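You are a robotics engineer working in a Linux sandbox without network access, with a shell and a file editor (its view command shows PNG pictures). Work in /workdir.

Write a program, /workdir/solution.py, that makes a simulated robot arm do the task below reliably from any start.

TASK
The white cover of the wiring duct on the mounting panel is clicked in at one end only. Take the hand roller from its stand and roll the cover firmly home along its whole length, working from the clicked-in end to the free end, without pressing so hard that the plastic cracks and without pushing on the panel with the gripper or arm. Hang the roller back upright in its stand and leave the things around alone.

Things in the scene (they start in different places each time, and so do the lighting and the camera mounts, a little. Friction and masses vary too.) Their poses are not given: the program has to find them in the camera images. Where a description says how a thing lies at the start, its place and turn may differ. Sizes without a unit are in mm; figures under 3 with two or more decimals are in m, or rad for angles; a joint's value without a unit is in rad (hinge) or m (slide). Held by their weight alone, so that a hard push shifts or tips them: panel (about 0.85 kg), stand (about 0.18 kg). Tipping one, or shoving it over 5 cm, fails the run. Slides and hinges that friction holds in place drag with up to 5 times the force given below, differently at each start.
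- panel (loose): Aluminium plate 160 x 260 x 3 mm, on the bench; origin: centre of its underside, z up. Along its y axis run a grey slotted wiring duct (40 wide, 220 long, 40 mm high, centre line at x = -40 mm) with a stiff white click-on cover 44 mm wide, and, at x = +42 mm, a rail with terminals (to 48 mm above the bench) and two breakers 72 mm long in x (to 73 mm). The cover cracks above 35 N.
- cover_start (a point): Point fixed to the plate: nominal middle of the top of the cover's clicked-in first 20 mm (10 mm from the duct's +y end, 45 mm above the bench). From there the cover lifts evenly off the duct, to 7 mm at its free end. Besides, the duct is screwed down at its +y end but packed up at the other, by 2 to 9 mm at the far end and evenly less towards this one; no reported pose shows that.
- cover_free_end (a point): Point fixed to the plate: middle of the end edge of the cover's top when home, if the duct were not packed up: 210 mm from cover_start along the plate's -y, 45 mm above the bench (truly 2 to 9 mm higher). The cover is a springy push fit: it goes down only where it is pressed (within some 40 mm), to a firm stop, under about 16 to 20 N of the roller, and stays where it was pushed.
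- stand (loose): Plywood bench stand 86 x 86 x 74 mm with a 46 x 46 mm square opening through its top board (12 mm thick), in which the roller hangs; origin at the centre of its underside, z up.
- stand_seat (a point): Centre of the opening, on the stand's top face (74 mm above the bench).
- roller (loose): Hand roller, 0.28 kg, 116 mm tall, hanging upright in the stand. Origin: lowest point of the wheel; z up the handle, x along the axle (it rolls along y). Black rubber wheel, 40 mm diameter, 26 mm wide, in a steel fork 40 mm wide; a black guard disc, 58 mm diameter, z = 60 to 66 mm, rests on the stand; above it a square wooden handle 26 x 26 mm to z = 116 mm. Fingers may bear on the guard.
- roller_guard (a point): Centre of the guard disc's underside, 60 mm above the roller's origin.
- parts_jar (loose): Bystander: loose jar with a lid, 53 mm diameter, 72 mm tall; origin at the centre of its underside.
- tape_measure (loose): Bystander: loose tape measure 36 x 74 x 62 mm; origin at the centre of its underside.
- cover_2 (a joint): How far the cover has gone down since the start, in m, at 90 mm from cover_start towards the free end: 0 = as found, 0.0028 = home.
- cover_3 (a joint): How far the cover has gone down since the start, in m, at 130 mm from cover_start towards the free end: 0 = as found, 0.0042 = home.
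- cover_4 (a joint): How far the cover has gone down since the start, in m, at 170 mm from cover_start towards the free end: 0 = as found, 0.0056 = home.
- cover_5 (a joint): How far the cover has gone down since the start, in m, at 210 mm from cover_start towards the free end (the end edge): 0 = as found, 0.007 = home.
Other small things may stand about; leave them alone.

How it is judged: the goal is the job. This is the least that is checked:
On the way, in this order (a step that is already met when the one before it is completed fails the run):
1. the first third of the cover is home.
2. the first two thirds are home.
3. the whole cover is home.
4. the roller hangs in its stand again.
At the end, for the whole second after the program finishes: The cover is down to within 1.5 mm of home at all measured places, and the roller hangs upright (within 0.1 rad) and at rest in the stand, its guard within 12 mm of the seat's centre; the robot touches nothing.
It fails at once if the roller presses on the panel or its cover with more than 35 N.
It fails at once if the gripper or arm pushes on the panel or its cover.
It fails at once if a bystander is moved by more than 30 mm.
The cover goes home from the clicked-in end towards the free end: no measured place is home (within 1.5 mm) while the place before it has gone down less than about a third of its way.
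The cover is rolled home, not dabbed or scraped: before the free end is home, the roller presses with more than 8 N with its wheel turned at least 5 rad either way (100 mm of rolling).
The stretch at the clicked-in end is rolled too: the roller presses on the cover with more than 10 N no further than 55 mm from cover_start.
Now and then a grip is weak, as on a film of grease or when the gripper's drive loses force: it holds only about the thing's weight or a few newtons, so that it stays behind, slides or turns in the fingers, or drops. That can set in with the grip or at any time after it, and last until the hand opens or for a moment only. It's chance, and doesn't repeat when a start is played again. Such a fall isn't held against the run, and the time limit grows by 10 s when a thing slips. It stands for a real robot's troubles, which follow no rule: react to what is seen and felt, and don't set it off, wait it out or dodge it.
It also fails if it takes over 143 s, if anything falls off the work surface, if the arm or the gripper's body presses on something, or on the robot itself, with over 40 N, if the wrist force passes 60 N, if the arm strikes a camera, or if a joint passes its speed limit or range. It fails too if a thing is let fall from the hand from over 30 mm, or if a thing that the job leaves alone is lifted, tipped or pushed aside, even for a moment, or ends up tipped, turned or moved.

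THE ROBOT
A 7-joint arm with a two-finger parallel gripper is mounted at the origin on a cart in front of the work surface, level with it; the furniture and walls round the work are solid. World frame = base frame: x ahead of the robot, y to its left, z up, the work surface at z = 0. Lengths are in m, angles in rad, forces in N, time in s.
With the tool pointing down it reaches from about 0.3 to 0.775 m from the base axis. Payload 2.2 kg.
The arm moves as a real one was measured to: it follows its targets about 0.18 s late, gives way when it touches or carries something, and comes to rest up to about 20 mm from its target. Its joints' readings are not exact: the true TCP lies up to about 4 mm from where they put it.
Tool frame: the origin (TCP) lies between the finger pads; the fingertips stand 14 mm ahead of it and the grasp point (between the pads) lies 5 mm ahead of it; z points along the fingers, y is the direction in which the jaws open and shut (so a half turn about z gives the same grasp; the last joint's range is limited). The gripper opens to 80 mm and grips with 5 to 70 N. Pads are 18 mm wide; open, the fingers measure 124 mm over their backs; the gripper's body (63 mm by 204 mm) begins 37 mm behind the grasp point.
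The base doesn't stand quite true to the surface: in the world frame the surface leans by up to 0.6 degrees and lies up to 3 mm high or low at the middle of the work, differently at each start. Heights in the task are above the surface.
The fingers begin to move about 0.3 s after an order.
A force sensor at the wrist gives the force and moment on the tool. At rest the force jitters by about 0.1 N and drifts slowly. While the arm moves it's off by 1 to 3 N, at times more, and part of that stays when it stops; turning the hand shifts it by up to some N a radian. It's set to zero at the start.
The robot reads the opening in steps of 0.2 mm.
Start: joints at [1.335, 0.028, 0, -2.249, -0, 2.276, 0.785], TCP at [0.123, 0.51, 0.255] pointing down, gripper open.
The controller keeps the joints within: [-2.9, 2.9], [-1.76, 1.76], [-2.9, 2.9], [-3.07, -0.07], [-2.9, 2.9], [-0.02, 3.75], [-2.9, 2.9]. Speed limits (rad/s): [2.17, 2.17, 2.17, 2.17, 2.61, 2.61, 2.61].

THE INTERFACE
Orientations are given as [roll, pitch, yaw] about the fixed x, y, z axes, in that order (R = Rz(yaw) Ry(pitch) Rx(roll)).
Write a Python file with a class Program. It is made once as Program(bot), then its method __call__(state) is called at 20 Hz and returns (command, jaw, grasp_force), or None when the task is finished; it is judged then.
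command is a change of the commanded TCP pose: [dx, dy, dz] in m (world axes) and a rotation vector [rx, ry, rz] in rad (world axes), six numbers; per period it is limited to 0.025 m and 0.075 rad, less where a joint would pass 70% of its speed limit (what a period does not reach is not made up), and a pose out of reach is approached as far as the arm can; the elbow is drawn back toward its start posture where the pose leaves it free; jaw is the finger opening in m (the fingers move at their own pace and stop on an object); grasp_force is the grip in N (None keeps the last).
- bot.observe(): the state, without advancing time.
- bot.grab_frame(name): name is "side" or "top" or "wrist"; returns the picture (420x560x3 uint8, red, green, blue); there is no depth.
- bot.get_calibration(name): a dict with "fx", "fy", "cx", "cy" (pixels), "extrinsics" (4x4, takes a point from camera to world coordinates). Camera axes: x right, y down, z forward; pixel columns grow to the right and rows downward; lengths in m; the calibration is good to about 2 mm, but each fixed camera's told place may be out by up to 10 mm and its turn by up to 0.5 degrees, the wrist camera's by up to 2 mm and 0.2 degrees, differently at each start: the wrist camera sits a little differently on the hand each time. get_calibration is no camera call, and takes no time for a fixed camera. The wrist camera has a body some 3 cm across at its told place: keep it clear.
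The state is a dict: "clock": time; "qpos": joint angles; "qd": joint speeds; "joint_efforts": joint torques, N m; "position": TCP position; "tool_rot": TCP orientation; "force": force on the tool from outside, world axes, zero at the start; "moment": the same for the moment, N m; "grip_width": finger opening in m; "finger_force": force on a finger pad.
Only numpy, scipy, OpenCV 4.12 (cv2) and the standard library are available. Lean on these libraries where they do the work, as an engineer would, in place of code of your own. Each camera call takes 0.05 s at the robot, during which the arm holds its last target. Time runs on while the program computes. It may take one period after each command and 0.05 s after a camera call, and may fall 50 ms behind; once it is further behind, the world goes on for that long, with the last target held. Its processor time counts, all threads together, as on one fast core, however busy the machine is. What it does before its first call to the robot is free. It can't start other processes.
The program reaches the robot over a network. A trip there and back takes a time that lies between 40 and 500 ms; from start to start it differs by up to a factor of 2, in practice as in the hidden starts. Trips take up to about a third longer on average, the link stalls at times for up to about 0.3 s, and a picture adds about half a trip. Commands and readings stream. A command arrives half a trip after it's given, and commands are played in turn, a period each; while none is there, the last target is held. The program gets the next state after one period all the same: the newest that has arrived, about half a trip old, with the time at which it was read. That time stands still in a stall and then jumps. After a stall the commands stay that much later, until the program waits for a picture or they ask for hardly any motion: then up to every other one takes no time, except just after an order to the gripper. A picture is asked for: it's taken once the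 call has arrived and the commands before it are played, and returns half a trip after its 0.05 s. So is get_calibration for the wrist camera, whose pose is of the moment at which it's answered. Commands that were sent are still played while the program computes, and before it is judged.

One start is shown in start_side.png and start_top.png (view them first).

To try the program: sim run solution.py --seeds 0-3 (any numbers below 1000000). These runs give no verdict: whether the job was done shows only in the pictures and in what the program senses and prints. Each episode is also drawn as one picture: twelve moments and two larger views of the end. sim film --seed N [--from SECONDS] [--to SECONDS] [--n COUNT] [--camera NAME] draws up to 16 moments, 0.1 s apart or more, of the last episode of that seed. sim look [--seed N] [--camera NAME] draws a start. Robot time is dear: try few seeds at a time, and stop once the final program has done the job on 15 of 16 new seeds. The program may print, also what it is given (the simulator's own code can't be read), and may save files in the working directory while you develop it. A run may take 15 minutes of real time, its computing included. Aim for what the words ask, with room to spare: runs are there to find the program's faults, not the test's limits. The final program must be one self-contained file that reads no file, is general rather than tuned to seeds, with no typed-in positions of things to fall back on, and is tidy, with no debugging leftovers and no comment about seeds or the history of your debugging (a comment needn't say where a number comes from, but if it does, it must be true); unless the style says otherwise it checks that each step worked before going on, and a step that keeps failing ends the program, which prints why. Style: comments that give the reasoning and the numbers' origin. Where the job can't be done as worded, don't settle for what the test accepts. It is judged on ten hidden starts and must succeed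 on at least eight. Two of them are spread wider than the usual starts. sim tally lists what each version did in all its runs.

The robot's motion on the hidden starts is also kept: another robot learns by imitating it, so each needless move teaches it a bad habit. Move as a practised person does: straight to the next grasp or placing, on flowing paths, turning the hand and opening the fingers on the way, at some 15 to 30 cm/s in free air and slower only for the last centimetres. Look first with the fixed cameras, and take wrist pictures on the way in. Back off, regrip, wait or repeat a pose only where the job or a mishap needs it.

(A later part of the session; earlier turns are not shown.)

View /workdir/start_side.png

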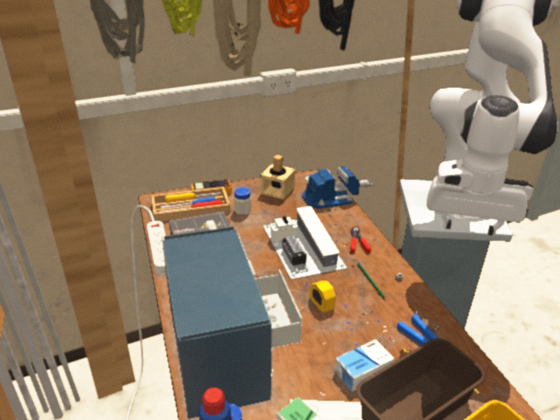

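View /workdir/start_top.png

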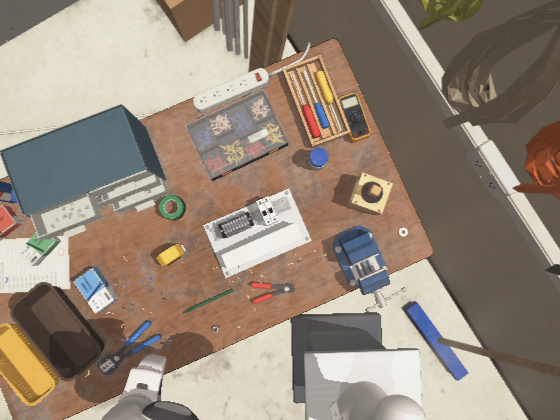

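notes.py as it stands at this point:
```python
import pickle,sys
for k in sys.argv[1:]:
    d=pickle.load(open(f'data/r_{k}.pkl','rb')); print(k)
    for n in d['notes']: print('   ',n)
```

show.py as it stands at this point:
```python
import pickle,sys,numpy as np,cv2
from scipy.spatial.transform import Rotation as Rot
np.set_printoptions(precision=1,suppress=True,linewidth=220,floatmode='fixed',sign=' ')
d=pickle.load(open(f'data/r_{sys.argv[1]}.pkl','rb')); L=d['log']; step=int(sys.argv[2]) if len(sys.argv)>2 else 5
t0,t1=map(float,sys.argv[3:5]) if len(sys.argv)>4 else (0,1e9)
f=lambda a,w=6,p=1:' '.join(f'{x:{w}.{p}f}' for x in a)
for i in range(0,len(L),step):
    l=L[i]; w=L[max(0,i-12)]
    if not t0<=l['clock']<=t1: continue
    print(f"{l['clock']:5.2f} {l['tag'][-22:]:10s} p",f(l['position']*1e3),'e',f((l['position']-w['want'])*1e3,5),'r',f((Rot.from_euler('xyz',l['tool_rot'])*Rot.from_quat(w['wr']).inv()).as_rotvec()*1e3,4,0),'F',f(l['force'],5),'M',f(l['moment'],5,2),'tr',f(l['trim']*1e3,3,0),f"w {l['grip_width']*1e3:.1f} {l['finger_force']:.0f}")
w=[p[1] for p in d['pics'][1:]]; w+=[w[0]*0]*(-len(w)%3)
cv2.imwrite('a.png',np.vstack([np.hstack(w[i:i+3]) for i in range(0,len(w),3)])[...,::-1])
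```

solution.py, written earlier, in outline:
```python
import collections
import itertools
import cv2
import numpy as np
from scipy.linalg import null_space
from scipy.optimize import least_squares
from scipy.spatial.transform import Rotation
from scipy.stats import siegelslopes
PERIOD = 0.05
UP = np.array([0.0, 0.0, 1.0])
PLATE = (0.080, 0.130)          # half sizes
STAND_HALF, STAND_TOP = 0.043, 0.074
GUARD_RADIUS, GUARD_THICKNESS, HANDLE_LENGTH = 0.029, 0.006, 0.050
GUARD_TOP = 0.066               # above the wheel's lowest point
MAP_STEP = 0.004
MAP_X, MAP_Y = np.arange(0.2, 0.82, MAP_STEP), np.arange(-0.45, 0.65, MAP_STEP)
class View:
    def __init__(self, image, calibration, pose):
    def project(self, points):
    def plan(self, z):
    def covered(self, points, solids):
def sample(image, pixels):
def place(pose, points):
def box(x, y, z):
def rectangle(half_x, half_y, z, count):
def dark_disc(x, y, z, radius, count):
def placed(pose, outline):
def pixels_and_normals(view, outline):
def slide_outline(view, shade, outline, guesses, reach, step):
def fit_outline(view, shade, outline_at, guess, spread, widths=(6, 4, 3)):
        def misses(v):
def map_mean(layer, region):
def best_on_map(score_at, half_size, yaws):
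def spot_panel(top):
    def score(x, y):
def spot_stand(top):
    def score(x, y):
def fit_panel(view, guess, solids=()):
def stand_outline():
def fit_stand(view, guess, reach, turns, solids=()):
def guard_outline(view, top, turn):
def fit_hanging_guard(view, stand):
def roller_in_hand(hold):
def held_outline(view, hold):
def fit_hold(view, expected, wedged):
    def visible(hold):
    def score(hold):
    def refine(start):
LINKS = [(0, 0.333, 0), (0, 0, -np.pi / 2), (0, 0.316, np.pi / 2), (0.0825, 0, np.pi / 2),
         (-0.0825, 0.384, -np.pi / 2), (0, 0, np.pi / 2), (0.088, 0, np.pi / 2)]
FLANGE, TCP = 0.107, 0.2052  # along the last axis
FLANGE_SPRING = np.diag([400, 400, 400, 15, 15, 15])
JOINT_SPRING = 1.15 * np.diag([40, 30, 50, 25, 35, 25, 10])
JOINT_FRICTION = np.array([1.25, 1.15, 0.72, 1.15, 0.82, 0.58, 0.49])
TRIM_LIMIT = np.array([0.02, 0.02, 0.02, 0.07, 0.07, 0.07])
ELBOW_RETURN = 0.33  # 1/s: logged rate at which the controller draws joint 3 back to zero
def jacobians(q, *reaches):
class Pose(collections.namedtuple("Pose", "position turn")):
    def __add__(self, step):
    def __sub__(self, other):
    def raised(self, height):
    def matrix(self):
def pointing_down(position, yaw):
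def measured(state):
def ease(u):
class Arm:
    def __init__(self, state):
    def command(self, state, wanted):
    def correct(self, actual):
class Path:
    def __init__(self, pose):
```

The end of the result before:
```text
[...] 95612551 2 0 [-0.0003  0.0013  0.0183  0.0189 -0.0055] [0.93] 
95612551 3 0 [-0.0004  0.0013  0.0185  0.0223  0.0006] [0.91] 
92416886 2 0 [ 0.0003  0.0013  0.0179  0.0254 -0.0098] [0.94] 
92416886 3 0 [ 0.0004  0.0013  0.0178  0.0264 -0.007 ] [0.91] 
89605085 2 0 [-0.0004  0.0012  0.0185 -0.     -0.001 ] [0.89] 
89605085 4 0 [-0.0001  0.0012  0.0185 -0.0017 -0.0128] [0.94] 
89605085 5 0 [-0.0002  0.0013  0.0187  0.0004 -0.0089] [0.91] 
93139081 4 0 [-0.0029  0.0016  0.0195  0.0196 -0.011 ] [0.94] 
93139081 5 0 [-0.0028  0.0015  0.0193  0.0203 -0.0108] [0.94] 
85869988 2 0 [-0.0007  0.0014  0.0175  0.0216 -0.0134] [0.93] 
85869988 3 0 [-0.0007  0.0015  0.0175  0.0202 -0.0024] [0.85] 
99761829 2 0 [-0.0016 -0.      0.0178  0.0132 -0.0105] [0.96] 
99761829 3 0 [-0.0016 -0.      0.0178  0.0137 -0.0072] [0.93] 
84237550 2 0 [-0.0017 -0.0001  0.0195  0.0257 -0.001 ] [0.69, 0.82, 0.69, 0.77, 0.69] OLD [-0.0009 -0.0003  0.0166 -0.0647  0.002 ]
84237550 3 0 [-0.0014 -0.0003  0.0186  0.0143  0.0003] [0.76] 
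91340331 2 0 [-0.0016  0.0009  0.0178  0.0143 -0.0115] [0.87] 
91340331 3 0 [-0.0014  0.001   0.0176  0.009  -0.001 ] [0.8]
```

```bash
cd /workdir && awk 'length>100{print FILENAME": "FNR": "length}' solution.py; md5sum solution.py; sim run dev.py --seeds 27-30 | grep -v drawn
```

```text
8077eb6e712a8caa03bb40db88cb5ea6  solution.py
seed 27: ran (35.47 s, 0.75 s of it while the program computed)
  peaks (forces smoothed over 0.04 s; joint_speed as a share of its limit): {'wrist_N': 24.85, 'joint_speed': 0.22}
  printed:
    At 10.4 s: weak grip, gripping again.
    Done: the cover is home and the roller hangs in its stand.
    reach 201.9 last 202.7 dz 0.1 F [25.  26.2 28.5] log 87321644 lag 16.0 weak (11.3417, 12.5417, 25) shares [1.0, 0.87, 0.81, 0.93, 1.0, 0.91, 1.0, 0.93, 0.83]
seed 28: ran (33.13 s, 0.73 s of it while the program computed)
  peaks (forces smoothed over 0.04 s; joint_speed as a share of its limit): {'wrist_N': 24.0, 'joint_speed': 0.27}
  printed:
    Done: the cover is home and the roller hangs in its stand.
    reach 201.7 last 203.8 dz -0.2 F [24.1 25.4 26.9] log 92447125 lag 18.0 weak None shares [1.0, 0.95, 0.78, 0.93, 1.0, 0.93, 1.0, 0.98, 0.8]
seed 29: ran (32.61 s, 0.74 s of it while the program computed)
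  peaks (forces smoothed over 0.04 s; joint_speed as a share of its limit): {'wrist_N': 24.71, 'joint_speed': 0.22}
  printed:
    Done: the cover is home and the roller hangs in its stand.
    reach 202.7 last 205.8 dz -0.7 F [24.6 25.6 27.4] log 90855251 lag 17.0 weak None shares [1.0, 0.97, 0.8, 0.91, 1.0, 0.8, 0.97, 0.97, 0.71]
seed 30: ran (33.04 s, 0.82 s of it while the program computed)
  peaks (forces smoothed over 0.04 s; joint_speed as a share of its limit): {'wrist_N': 25.05, 'joint_speed': 0.27}
  printed:
    Done: the cover is home and the roller hangs in its stand.
    reach 202.9 last 206.7 dz -0.3 F [24.1 25.7 28.9] log 88114826 lag 17.0 weak None shares [0.99, 0.98, 0.8, 0.8, 1.0, 0.74, 1.0, 0.97, 0.75]
4 run
```

```bash
cd /workdir && sim run dev.py --seeds 31-34 | grep -v drawn; python3 notes.py 87321644 92447125 90855251 88114826 | grep -v panel
```

```text
seed 31: ran (33.57 s, 0.77 s of it while the program computed)
  peaks (forces smoothed over 0.04 s; joint_speed as a share of its limit): {'wrist_N': 25.15, 'joint_speed': 0.31}
  printed:
    Done: the cover is home and the roller hangs in its stand.
    reach 203.0 last 209.1 dz -1.7 F [24.4 26.2 28.6] log 91440478 lag 14.0 weak None shares [1.0, 0.83, 0.75, 0.91, 1.0, 0.91, 1.0, 0.79, 0.7]
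seed 32: ran (32.75 s, 0.73 s of it while the program computed)
  peaks (forces smoothed over 0.04 s; joint_speed as a share of its limit): {'wrist_N': 25.31, 'joint_speed': 0.23}
  printed:
    Done: the cover is home and the roller hangs in its stand.
    reach 207.4 last 211.0 dz -1.9 F [24.2 26.  28.1] log 81096338 lag 18.0 weak None shares [1.0, 0.82, 0.37, 0.94, 1.0, 0.95, 0.92, 0.9, 0.78]
seed 33: ran (30.88 s, 0.76 s of it while the program computed)
  peaks (forces smoothed over 0.04 s; joint_speed as a share of its limit): {'wrist_N': 25.54, 'joint_speed': 0.23}
  printed:
    Done: the cover is home and the roller hangs in its stand.
    reach 202.2 last 206.5 dz -0.4 F [25.6 26.4 28.5] log 89988096 lag 12.0 weak None shares [1.0, 1.0, 0.78, 0.85, 1.0, 0.85, 0.98, 1.0, 0.75]
seed 34: ran (65.31 s, 0.8 s of it while the program computed)
  peaks (forces smoothed over 0.04 s; joint_speed as a share of its limit): {'wrist_N': 24.56, 'joint_speed': 0.35}
  printed:
    At 23.1 s: the cover is not home beyond 154 mm.
    At 31.2 s: the cover is not home beyond 155 mm.
    At 39.1 s: the cover is not home beyond 157 mm.
    At 46.9 s: the cover is not home beyond 157 mm.
    Done: the cover is home and the roller hangs in its stand.
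    reach 193.7 last 194.5 dz 0.2 F [ 5.4 25.6 28. ] reach 195.1 last 195.5 dz 0.1 F [ 6.5 25.1 26.7] reach 196.9 last 197.3 dz 0.0 F [ 6.1 25.6 26.9] reach 196.9 last 197.5 dz -0.0 F [ 6.2 25.3 27.1] reach 198.0 last 198.6 dz -0.0 F [ 5.  25.2 26.7] log 94062138 lag 18.0 weak None shares [1.0, 0.82, 0.78, 0.94, 1.0, 0.95, 1.0, 0.93, 0.99, 0.91, 1.0, 0.93, 0.99, 0.91, 0.97, 0.81, 0.77]
4 run
87321644
    stand [ 0.5837  0.025   0.0011 -0.3695] 0.87
    hanging_guard [0.5846 0.0241 0.0811] 0.81
    hold [-0.002   0.0023  0.0192  0.0282 -0.0015] 0.93
    hold [-0.002   0.0023  0.0192  0.0292 -0.0012] 0.91
    stand [ 0.5842  0.0243  0.0029 -0.3656] 1.0
    stand [ 0.5823  0.0239  0.0002 -0.3674] 0.93
    hanging_guard [0.5833 0.0223 0.0802] 0.83
92447125
    stand [ 0.6483  0.0185  0.0035 -0.0627] 0.95
    hanging_guard [0.6488 0.0178 0.0835] 0.78
    hold [-0.0013  0.0003  0.019   0.0241 -0.012 ] 0.93
    hold [-0.0014  0.0003  0.0194  0.0273 -0.0094] 0.93
    stand [ 0.6492  0.0177  0.0048 -0.0598] 1.0
    stand [ 0.6468  0.0177  0.0019 -0.0608] 0.98
    hanging_guard [0.6475 0.0154 0.0819] 0.8
90855251
    stand [ 0.5828  0.0496  0.0041 -0.4404] 0.97
    hanging_guard [0.5818 0.0513 0.0841] 0.8
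    hold [-0.0015  0.0015  0.0176  0.029  -0.0153] 0.91
    hold [-0.0015  0.0017  0.0175  0.0209 -0.002 ] 0.8
    stand [ 0.584   0.0491  0.0059 -0.4409] 0.97
    stand [ 0.581   0.0488  0.0025 -0.4385] 0.97
    hanging_guard [0.5821 0.0465 0.0825] 0.71
88114826
    stand [ 0.5969 -0.0552  0.0004 -0.2732] 0.98
    hanging_guard [ 0.5964 -0.0563  0.0804] 0.8
    hold [-0.0028  0.0016  0.0193  0.0194 -0.0017] 0.8
    hold [-0.0028  0.0015  0.0193  0.0183 -0.0007] 0.74
    stand [ 0.5976 -0.056   0.0026 -0.2708] 1.0
    stand [ 0.5946 -0.0563 -0.0006 -0.2713] 0.97
    hanging_guard [ 0.596  -0.0582  0.0794] 0.75
```

```bash
cd /workdir && python3 notes.py 94062138 81096338; python3 show.py 94062138 2 15 24
```

```bash
cd /workdir && cat > gchk.py <<'E'
import pickle,sys,numpy as np,cv2
from solution import *
out=[]
for k in sys.argv[1:]:
    d=pickle.load(open(f'data/r_{k}.pkl','rb'))
    c,st=d['cal']['wrist']; mount=np.linalg.inv(measured(st).matrix())@c['extrinsics']
    n,im,st=d['pics'][1]; v=View(im,c,measured(st).matrix()@mount)
    s=np.array([float(x) for x in d['notes'][1].split('[')[1].split(']')[0].split()])
    g=fit_hanging_guard(v,s); print(s,g)
    big=cv2.resize(im,None,fx=3,fy=3,interpolation=cv2.INTER_CUBIC)
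    for p in v.project(guard_outline(v,g,Rotation.identity())[:,0]): cv2.circle(big,tuple(int(x) for x in (p+.5)*3),2,(255,0,0),-1)
    for p in v.project(placed(s,stand_outline())[:,0]): cv2.circle(big,tuple(int(x) for x in (p+.5)*3),2,(0,255,0),-1)
    out.append(big[250:1100,500:1400])
cv2.imwrite('b.png',np.hstack(out)[...,::-1])
E
python3 gchk.py 81096338 85869988
```

View /workdir/b.png

```text
94062138
    panel [ 0.4695  0.226   0.0055 -0.0162] 1.0
    stand [ 0.6569 -0.0424 -0.0024  0.0185] 0.82
    hanging_guard [ 0.6583 -0.0407  0.0776] 0.78
    hold [-0.0013  0.0003  0.0178  0.0134 -0.0117] 0.94
    panel [ 0.478   0.2281 -0.0032 -0.0456] 1.0
    hold [-0.0014  0.0003  0.0179  0.0137 -0.0093] 0.95
    panel [ 0.4775  0.2287 -0.0033 -0.0443] 1.0
    hold [-0.0014  0.0003  0.0181  0.0157 -0.0133] 0.93
    panel [ 0.4775  0.229  -0.003  -0.0443] 0.99
    hold [-0.0013  0.0003  0.018   0.0145 -0.0133] 0.91
    panel [ 0.4773  0.229  -0.0032 -0.0438] 1.0
    hold [-0.0013  0.0003  0.0179  0.0141 -0.0107] 0.93
    panel [ 0.4774  0.2288 -0.003  -0.0436] 0.99
    hold [-0.0014  0.0003  0.0181  0.0141 -0.0101] 0.91
    stand [ 0.6572 -0.0419 -0.0015  0.0182] 0.97
    stand [ 0.6545 -0.0427 -0.0038  0.019 ] 0.81
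    hanging_guard [ 0.6552 -0.0439  0.0762] 0.77
81096338
    panel [ 0.5228  0.2469  0.0149 -0.0616] 1.0
    stand [ 0.5978  0.01    0.0034 -0.168 ] 0.82
    hanging_guard [0.5978 0.01   0.0834] 0.37
    hold [-0.0009  0.001   0.0178  0.0256 -0.0065] 0.94
    panel [ 0.528   0.2209  0.0018 -0.0966] 1.0
    hold [-0.0009  0.0011  0.0179  0.0255 -0.0071] 0.95
    stand [ 0.5994  0.0093  0.0049 -0.1677] 0.92
    stand [ 0.5959  0.0093  0.0014 -0.1656] 0.9
    hanging_guard [0.5963 0.0071 0.0814] 0.78
15.11 roll_cover/move p  457.2  194.7  206.0 e  -1.7  -0.2  -0.6 r   -1    5    0 F   0.4   0.5  -2.6 M  0.01 -0.02 -0.01 tr  -0  -2   3  -0   4  -2 w 25.7 59
15.21 roll_cover/move p  457.2  194.7  206.0 e  -1.6  -0.2  -0.6 r   -1    5    0 F   0.5   0.4  -2.6 M  0.01 -0.03 -0.01 tr   0  -2   3  -0   4  -2 w 25.7 59
15.21 roll_cover/move p  457.2  194.7  206.0 e  -1.6  -0.2  -0.6 r   -1    5    0 F   0.5   0.4  -2.6 M  0.01 -0.03 -0.01 tr   0  -2   3   0   4  -2 w 25.7 59
15.21 roll_cover/move p  457.2  194.7  206.0 e  -1.4  -1.8   0.0 r   -1    5    1 F   0.5   0.4  -2.6 M  0.01 -0.03 -0.01 tr   0  -2   3   0   3  -2 w 25.7 59
15.49 roll_cover/move p  457.2  195.1  206.1 e  -0.6  -6.5   1.9 r   -1    3    2 F   0.5   0.2  -2.6 M -0.01 -0.02 -0.00 tr   0  -2   3   0   3  -2 w 25.7 59
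15.59 roll_cover/move p  456.9  196.7  206.2 e   0.4 -14.4   5.3 r   -2    1    3 F   0.7   0.3  -3.0 M -0.03 -0.03 -0.00 tr   1  -2   3   0   3  -2 w 25.7 59
15.70 roll_cover/move p  455.9  199.7  205.9 e   1.4 -24.9   9.8 r   -3   -1    6 F   0.3   1.1  -2.6 M  0.04  0.01 -0.00 tr   1  -2   3   0   2  -2 w 25.7 59
15.81 roll_cover/move p  455.2  201.6  205.5 e   3.1 -39.7  15.3 r   -4   -3   10 F   0.3   0.4  -2.2 M  0.00 -0.01 -0.02 tr   1  -2   3   0   2  -2 w 25.7 59
15.91 roll_cover/move p  454.9  204.5  204.4 e   5.4 -55.2  21.1 r   -5   -5   12 F  -0.1  -0.0  -2.1 M -0.10 -0.03  0.00 tr   1  -2   3   0   2  -2 w 25.7 59
16.00 roll_cover/move p  454.0  211.4  202.1 e   7.2 -66.6  26.4 r   -5   -8   13 F   0.9  -0.7  -2.6 M -0.12 -0.05 -0.01 tr   1  -2   3   0   2  -2 w 25.7 59
16.12 roll_cover/move p  451.6  226.8  196.9 e   7.2 -67.8  29.2 r   -5   -9   12 F  -0.4  -0.1  -1.9 M -0.09 -0.03 -0.01 tr   1  -2   3   0   2  -2 w 25.7 59
16.22 roll_cover/move p  448.6  244.5  190.7 e   6.1 -63.7  31.0 r   -5  -10   12 F   1.0   0.4  -2.8 M -0.03 -0.02 -0.01 tr   1  -2   3   0   3  -2 w 25.7 59
16.31 roll_cover/move p  445.4  262.2  184.1 e   4.3 -55.4  31.6 r   -5  -10   11 F  -0.2   0.2  -3.1 M  0.02 -0.00 -0.01 tr   1  -2   3   0   3  -2 w 25.7 59
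16.41 roll_cover/roll/bear p  442.2  280.9  176.1 e   1.8 -41.8  29.9 r   -4   -9    9 F  -0.9   0.9  -3.5 M  0.05 -0.01 -0.00 tr   1  -2   3   0   3  -2 w 25.7 59
16.49 roll_cover/roll/bear p  439.9  294.8  169.1 e  -0.2 -29.5  28.1 r   -3   -8    7 F   0.9   2.0  -3.0 M  0.08 -0.00 -0.03 tr   1  -2   3   0   3  -2 w 25.7 59
16.58 roll_cover/roll/bear p  438.3  307.2  161.2 e  -1.8 -17.2  24.8 r   -2   -6    5 F   0.4   0.9  -2.2 M  0.08 -0.01 -0.00 tr   1  -2   3   0   3  -2 w 25.7 59
16.70 roll_cover/roll/bear p  437.3  318.0  151.8 e  -2.9  -6.4  19.3 r   -0   -4    3 F   0.1   1.6  -2.8 M  0.08 -0.01 -0.00 tr   1  -2   3   0   3  -2 w 25.7 59
16.79 roll_cover/roll/bear p  437.1  322.6  145.3 e  -3.0  -1.7  15.9 r    1   -2    2 F   0.3   1.8  -3.1 M  0.07 -0.02  0.01 tr   1  -2   3   0   3  -2 w 25.7 59
16.89 roll_cover/roll/bear p  437.5  324.6  139.5 e  -2.6   0.2  12.2 r    2    0    2 F   0.7   1.7  -2.9 M  0.05 -0.03 -0.02 tr   1  -2   3   0   3  -2 w 25.7 59
17.00 roll_cover/roll/bear p  438.4  324.4  134.6 e  -1.7   0.0   8.5 r    2    1    0 F   0.3   0.7  -2.4 M  0.00 -0.05  0.01 tr   1  -2   3   0   3  -2 w 25.7 59
17.11 roll_cover/roll/bear p  439.1  323.6  130.9 e  -1.0  -0.8   5.1 r    1    1   -1 F   0.5   0.8  -2.5 M -0.00 -0.05  0.00 tr   1  -2   3   0   3  -2 w 25.7 59
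17.20 roll_cover/roll/bear p  439.4  323.3  128.5 e  -0.7  -1.1   2.7 r    1    1   -2 F   0.4   0.6  -3.1 M -0.01 -0.05  0.00 tr   1  -2   3   0   3  -2 w 25.7 59
17.32 roll_cover/roll/bear p  439.4  323.3  126.4 e  -0.7  -1.0   0.7 r    2    1   -2 F   0.1   0.6  -0.9 M -0.05 -0.00  0.01 tr   1  -2   3   0   3  -2 w 25.7 59
17.40 roll_cover/roll p  439.4  323.4  126.3 e  -0.7  -1.0   0.6 r    2    1   -2 F  -0.7   0.5   0.3 M -0.09  0.13  0.02 tr   1  -2   3   0   3  -2 w 25.7 59
17.40 roll_cover/roll p  439.4  323.4  126.3 e  -0.7  -1.0   0.6 r    2    1   -2 F  -0.7   0.5   0.3 M -0.09  0.13  0.02 tr   1  -2   3   0   3  -2 w 25.7 59
17.57 roll_cover/roll p  439.4  323.3  126.3 e  -0.7  -1.0   0.5 r    1    1   -2 F  -0.5   0.9   1.5 M -0.05  0.15 -0.00 tr   1  -2   3   0   3  -2 w 25.7 59
17.71 roll_cover/roll p  439.1  323.1  125.9 e  -1.0  -1.3   0.1 r    0    1   -2 F  -0.8   0.5   7.1 M -0.04  0.13  0.01 tr   1  -2   3   0   3  -2 w 25.7 59
17.81 roll_cover/roll p  439.0  322.9  125.7 e  -1.1  -1.4  -0.1 r   -1    1   -2 F  -0.8   0.6  11.5 M -0.00  0.14  0.00 tr   1  -2   3   0   3  -2 w 25.7 59
17.88 roll_cover/roll p  438.9  322.8  125.6 e  -1.2  -1.5  -0.2 r   -2    0   -1 F  -0.8   0.9  14.4 M  0.01  0.14  0.00 tr   1  -2   3   0   3  -2 w 25.7 59
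17.92 roll_cover/roll p  438.8  322.8  125.5 e  -1.3  -1.4  -0.3 r   -2    0   -1 F  -0.8   0.7  15.6 M  0.01  0.14  0.01 tr   1  -2   3   0   3  -2 w 25.7 59
18.12 roll_cover/roll p  438.7  322.8  125.3 e  -1.4  -0.6  -0.5 r   -4   -0   -1 F  -0.9   0.6  19.6 M  0.03  0.21  0.00 tr   1  -2   3   0   3  -2 w 25.7 59
18.13 roll_cover/roll p  438.7  322.8  125.3 e  -1.4   1.0  -0.5 r   -4   -0   -1 F  -0.9   0.6  19.8 M  0.02  0.21  0.01 tr   1  -2   3   0   3  -2 w 25.7 59
18.23 roll_cover/roll p  438.7  322.8  125.3 e  -1.4   3.3  -0.6 r   -4   -1   -1 F  -0.8   0.6  21.0 M  0.00  0.24 -0.00 tr   1  -2   3   0   3  -2 w 25.7 59
18.38 roll_cover/roll p  438.7  322.6  125.2 e  -1.3   6.1  -0.8 r   -4   -1   -2 F  -1.4   0.9  23.1 M  0.10  0.40  0.02 tr   1  -2   3   0   3  -2 w 25.7 59
18.48 roll_cover/roll p  438.8  321.9  125.1 e  -1.1   9.1  -0.9 r   -5   -0   -3 F  -1.9   1.9  24.3 M  0.35  0.50  0.02 tr   1  -2   3   0   3  -2 w 25.7 59
18.61 roll_cover/roll p  438.9  319.2  125.2 e  -0.9  10.8  -1.0 r   -6    0   -3 F  -1.5   3.1  24.1 M  0.62  0.49  0.02 tr   1  -2   3   0   3  -2 w 25.7 59
18.66 roll_cover/roll p  439.0  317.6  125.2 e  -0.8  14.2  -1.1 r   -7    1   -3 F  -1.3   3.2  24.4 M  0.64  0.50  0.03 tr   1  -2   3   0   3  -2 w 25.7 59
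18.81 roll_cover/roll p  439.2  311.4  125.4 e  -0.5  13.5  -1.1 r   -9    3   -3 F  -2.2   3.3  23.9 M  0.67  0.52  0.05 tr   1  -2   3   0   3  -2 w 25.7 59
18.87 roll_cover/roll p  439.3  308.6  125.4 e  -0.3  16.3  -1.2 r   -9    4   -3 F  -2.5   3.3  24.0 M  0.67  0.52  0.06 tr   1  -2   3   0   3  -2 w 25.7 59
18.97 roll_cover/roll p  439.4  303.7  125.6 e  -0.1  16.8  -1.2 r  -10    6   -2 F  -1.2   3.0  23.6 M  0.71  0.45  0.06 tr   1  -2   3   0   3  -2 w 25.7 59
19.11 roll_cover/roll p  439.6  296.8  125.8 e   0.1  15.4  -1.1 r  -11    7   -2 F  -0.9   4.7  23.5 M  1.16  0.48  0.06 tr   1  -2   3   0   3  -2 w 25.7 59
19.18 roll_cover/roll p  439.5  294.4  125.9 e   0.2  18.6  -1.1 r   -8    6   -2 F  -1.0   5.4  22.8 M  1.44  0.39  0.06 tr   1  -2   3   0   3  -2 w 25.7 59
19.30 roll_cover/roll p  439.3  290.9  126.0 e   0.1  20.5  -1.2 r   -5    4   -0 F  -1.2   5.7  23.1 M  1.30  0.37  0.05 tr   1  -2   3   0   3  -2 w 25.7 59
19.41 roll_cover/roll p  439.4  284.1  126.1 e   0.3  19.3  -1.2 r   -7    5   -1 F  -1.7   2.8  23.3 M  0.40  0.45  0.07 tr   1  -2   3   0   3  -2 w 25.7 59
19.49 roll_cover/roll p  439.6  276.8  126.2 e   0.6  17.5  -1.3 r  -10    7   -2 F  -1.3   3.2  23.0 M  0.76  0.49  0.07 tr   1  -2   3   0   3  -2 w 25.7 59
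19.59 roll_cover/roll p  439.7  269.5  126.4 e   0.8  15.7  -1.2 r  -11    8   -2 F  -1.1   2.8  23.1 M  0.71  0.40  0.07 tr   1  -2   3   0   3  -2 w 25.7 59
19.70 roll_cover/roll p  439.7  263.1  126.6 e   0.9  14.8  -1.2 r  -11    7   -2 F  -1.1   4.2  23.5 M  0.94  0.42  0.07 tr   1  -2   3   0   3  -2 w 25.7 59
19.80 roll_cover/roll p  439.6  259.7  126.8 e   0.8  16.8  -1.1 r   -8    5   -2 F  -0.5   6.0  21.9 M  1.46  0.28  0.06 tr   1  -2   3   0   3  -2 w 25.7 59
19.89 roll_cover/roll p  439.4  257.5  126.8 e   0.7  20.1  -1.2 r   -6    3   -1 F  -0.5   6.2  21.9 M  1.54  0.25  0.05 tr   1  -2   3   0   3  -2 w 25.7 59
19.97 roll_cover/roll p  439.4  255.0  126.9 e   0.8  23.1  -1.3 r   -5    2   -0 F  -0.1   6.4  21.8 M  1.59  0.25  0.05 tr   1  -2   3   0   3  -2 w 25.7 59
20.04 roll_cover/roll p  439.4  251.6  126.9 e   0.9  25.3  -1.4 r   -4    2   -0 F  -1.1   5.8  22.2 M  1.48  0.28  0.06 tr   1  -2   3   0   3  -2 w 25.7 59
20.21 roll_cover/roll p  439.6  238.3  127.2 e   1.2  17.4  -1.3 r   -8    4   -2 F  -0.9   3.1  22.2 M  0.78  0.36  0.09 tr   1  -2   3   0   3  -2 w 25.7 59
20.27 roll_cover/roll p  439.7  233.2  127.3 e   1.4  17.8  -1.3 r   -9    5   -3 F  -1.3   3.2  22.8 M  0.75  0.32  0.08 tr   1  -2   3   0   3  -2 w 25.7 59
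20.42 roll_cover/roll p  439.7  224.6  127.7 e   1.5  14.7  -1.1 r   -9    4   -3 F  -0.4   6.1  20.9 M  1.49  0.18  0.05 tr   1  -2   3   0   3  -2 w 25.7 59
20.51 roll_cover/roll p  439.5  222.5  127.7 e   1.3  18.2  -1.3 r   -6    2   -2 F  -0.7   6.2  21.6 M  1.59  0.12  0.06 tr   1  -2   3   0   3  -2 w 25.7 59
20.61 roll_cover/roll p  439.4  219.7  127.7 e   1.3  20.8  -1.3 r   -4    1   -1 F  -0.2   6.8  21.5 M  1.64  0.13  0.04 tr   1  -2   3   0   3  -2 w 25.7 59
20.71 roll_cover/roll p  439.4  215.3  127.8 e   1.4  21.9  -1.4 r   -4    0   -1 F  -0.4   6.5  21.9 M  1.67  0.15  0.02 tr   1  -2   3   0   3  -2 w 25.7 59
20.81 roll_cover/roll p  439.5  209.4  128.0 e   1.6  21.6  -1.4 r   -5    1   -1 F   0.3   4.8  22.7 M  1.14  0.18  0.03 tr   1  -2   3   0   3  -2 w 25.7 59
20.91 roll_cover/roll p  439.5  200.5  128.1 e   1.7  18.1  -1.4 r   -7    3   -3 F  -0.4   2.9  23.2 M  0.78  0.21  0.07 tr   1  -2   3   0   3  -2 w 25.7 59
21.02 roll_cover/roll p  439.7  191.2  128.4 e   2.0  14.4  -1.3 r   -8    4   -4 F  -0.1   4.5  22.1 M  1.21  0.17  0.07 tr   1  -2   3   0   3  -2 w 25.7 59
21.09 roll_cover/roll p  439.7  187.8  128.5 e   2.0  16.4  -1.3 r   -7    3   -4 F  -0.0   6.4  21.6 M  1.57  0.09  0.04 tr   1  -2   3   0   3  -2 w 25.7 59
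21.20 roll_cover/roll p  439.4  185.2  128.6 e   1.9  19.3  -1.4 r   -5    1   -2 F  -0.1   6.5  21.6 M  1.67  0.02  0.03 tr   1  -2   3   0   3  -2 w 25.7 59
21.30 roll_cover/roll p  439.4  182.1  128.6 e   1.9  21.1  -1.4 r   -4   -1   -1 F   0.4   7.1  21.7 M  1.72  0.04  0.02 tr   1  -2   3   0   3  -2 w 25.7 59
21.32 roll_cover/roll p  439.4  181.5  128.6 e   2.0  24.5  -1.5 r   -4   -1   -1 F   0.1   6.8  21.5 M  1.70  0.04  0.02 tr   1  -2   3   0   3  -2 w 25.7 59
21.42 roll_cover/roll p  439.4  176.6  128.7 e   2.1  22.5  -1.5 r   -4   -1   -1 F  -0.1   6.9  22.0 M  1.72  0.04  0.02 tr   1  -2   3   0   3  -2 w 25.7 59
21.62 roll_cover/roll p  439.4  162.2  129.0 e   2.1   9.8  -1.3 r   -6    1   -4 F   0.9   3.0  23.1 M  0.71  0.02  0.05 tr   1  -2   3   0   3  -2 w 25.7 59
21.70 roll_cover/roll p  439.6  155.3  129.2 e   2.3   4.3  -1.1 r   -7    2   -5 F   0.4   4.5  21.7 M  1.20  0.02  0.07 tr   1  -2   3   0   3  -2 w 25.7 59
21.81 roll_cover/roll p  439.5  151.7  129.4 e   2.2   2.5  -1.0 r   -6    1   -4 F   0.3   6.1  21.4 M  1.56 -0.07  0.05 tr   1  -2   3   0   3  -2 w 25.7 59
21.91 roll_cover/roll p  439.4  151.5  129.4 e   2.1   4.2  -1.1 r   -6   -1   -3 F   0.5   6.5  21.8 M  1.58 -0.09  0.05 tr   1  -2   3   0   3  -2 w 25.7 59
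21.97 roll_cover/roll/bear p  439.3  151.5  129.4 e   2.1   6.5  -1.1 r   -5   -1   -3 F   0.5   6.6  21.9 M  1.61 -0.10  0.04 tr   1  -2   3   0   3  -2 w 25.7 59
22.05 roll_cover/roll p  439.3  151.3  129.3 e   2.1   8.5  -1.2 r   -5   -2   -2 F   0.6   6.7  21.8 M  1.65 -0.10  0.04 tr   1  -2   3   0   3  -2 w 25.7 59
22.13 roll_cover/roll p  439.3  150.6  129.4 e   2.1   8.7  -1.2 r   -5   -2   -2 F   0.7   6.7  22.0 M  1.69 -0.09  0.03 tr   1  -2   3   0   3  -2 w 25.7 59
22.31 roll_cover/roll p  439.3  147.7  129.4 e   2.1   6.6  -1.2 r   -5   -2   -1 F   0.7   7.2  21.8 M  1.73 -0.08  0.02 tr   1  -2   3   0   3  -2 w 25.7 59
22.41 roll_cover/roll p  439.3  145.6  129.5 e   2.2   9.3  -1.2 r   -5   -2   -1 F   0.7   6.4  22.4 M  1.71 -0.10  0.01 tr   1  -2   3   0   3  -2 w 25.7 59
22.52 roll_cover/roll p  439.3  143.7  129.5 e   2.3  12.2  -1.3 r   -5   -2   -2 F   0.9   6.1  22.3 M  1.66 -0.13  0.01 tr   1  -2   3   0   3  -2 w 25.7 59
22.61 roll_cover/roll p  439.2  142.7  129.5 e   2.3  11.8  -1.3 r   -5   -2   -2 F   1.4   6.6  22.4 M  1.67 -0.16 -0.01 tr   1  -2   3   0   3  -2 w 25.7 59
22.72 roll_cover/roll p  439.2  140.8  129.6 e   2.2  10.0  -1.3 r   -5   -3   -1 F   1.5   7.0  22.4 M  1.70 -0.16 -0.02 tr   1  -2   3   0   3  -2 w 25.7 59
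22.81 roll_cover/roll p  439.2  137.8  129.7 e   2.2   6.9  -2.7 r   -5   -3   -0 F   0.7   7.0  22.5 M  1.65 -0.15 -0.00 tr   1  -2   3   0   3  -2 w 25.7 59
22.92 roll_cover/roll p  440.0  135.2  131.1 e   3.0   4.3  -5.8 r   -4   -6   -1 F  -0.6   1.8   1.9 M  0.29  0.24  0.01 tr   1  -2   3   0   3  -2 w 25.7 59
23.02 roll_cover/roll p  440.2  134.3  132.1 e   3.2   3.4 -12.8 r   -3   -7   -3 F  -0.8   0.8  -1.3 M  0.05  0.24 -0.00 tr   1  -2   3   0   3  -2 w 25.7 59
23.08 back_off/halt p  440.3  133.6  132.4 e   3.4   2.7 -23.3 r   -3   -8   -5 F  -0.1   0.8  -1.9 M  0.02  0.14  0.00 tr   1  -2   3   0   3  -2 w 25.7 59
23.22 back_off/halt p  440.1  132.5  133.6 e   3.2   1.6 -34.5 r   -4   -5   -7 F   0.6   1.0  -3.4 M -0.02 -0.03 -0.01 tr   1  -2   3   1   4  -1 w 25.7 59
23.27 back_off/halt p  439.8  132.2  135.3 e   2.8   1.3 -45.2 r   -4   -3   -7 F   0.6   0.9  -3.5 M -0.02 -0.03 -0.01 tr   1  -2   3   1   4  -1 w 25.7 59
23.38 roll_cover/move p  439.1  132.0  141.1 e   2.1   1.1 -50.2 r   -4   -0   -8 F   0.3   1.0  -3.5 M -0.02 -0.00  0.00 tr   1  -3   3   1   4  -0 w 25.7 59
23.51 roll_cover/move p  439.0  132.3  155.0 e   2.0   1.4 -44.3 r   -3    2   -7 F   0.8   1.1  -2.7 M -0.02 -0.02  0.00 tr   1  -3   3   1   4   0 w 25.7 59
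23.61 roll_cover/move p  439.4  132.6  168.5 e   2.4   1.7 -35.3 r   -2    2   -7 F   1.1   0.5  -2.7 M -0.01 -0.04 -0.01 tr   0  -3   3   2   4   1 w 25.7 59
23.69 roll_cover/move p  439.7  132.7  179.9 e   2.7   1.8 -25.7 r   -1    1   -6 F   1.4   0.8  -2.3 M -0.02 -0.05 -0.01 tr   0  -3   3   2   3   1 w 25.7 59
23.82 roll_cover/move p  439.6  132.3  194.7 e   2.6   1.4 -12.1 r    1   -2   -5 F   0.5   0.3  -2.5 M -0.03 -0.03 -0.01 tr  -0  -3   3   2   4   2 w 25.7 59
23.88 roll_cover/move p  439.3  132.1  200.4 e   2.4   1.2  -6.5 r    1   -3   -5 F   0.3   0.3  -2.5 M -0.03 -0.02 -0.01 tr  -0  -3   3   1   4   2 w 25.7 59
23.92 roll_cover/move p  439.2  132.0  202.6 e   1.9   0.3  -4.3 r    1   -4   -5 F   0.2   0.4  -2.5 M -0.03 -0.02  0.00 tr  -0  -3   3   1   4   2 w 25.7 59
```

```text
[ 0.5978  0.01    0.0034 -0.168 ] [0.59684486 0.00915447 0.0834    ]
[ 0.6112 -0.0148  0.0065 -0.1374] [ 0.6112 -0.0148  0.0865]
```

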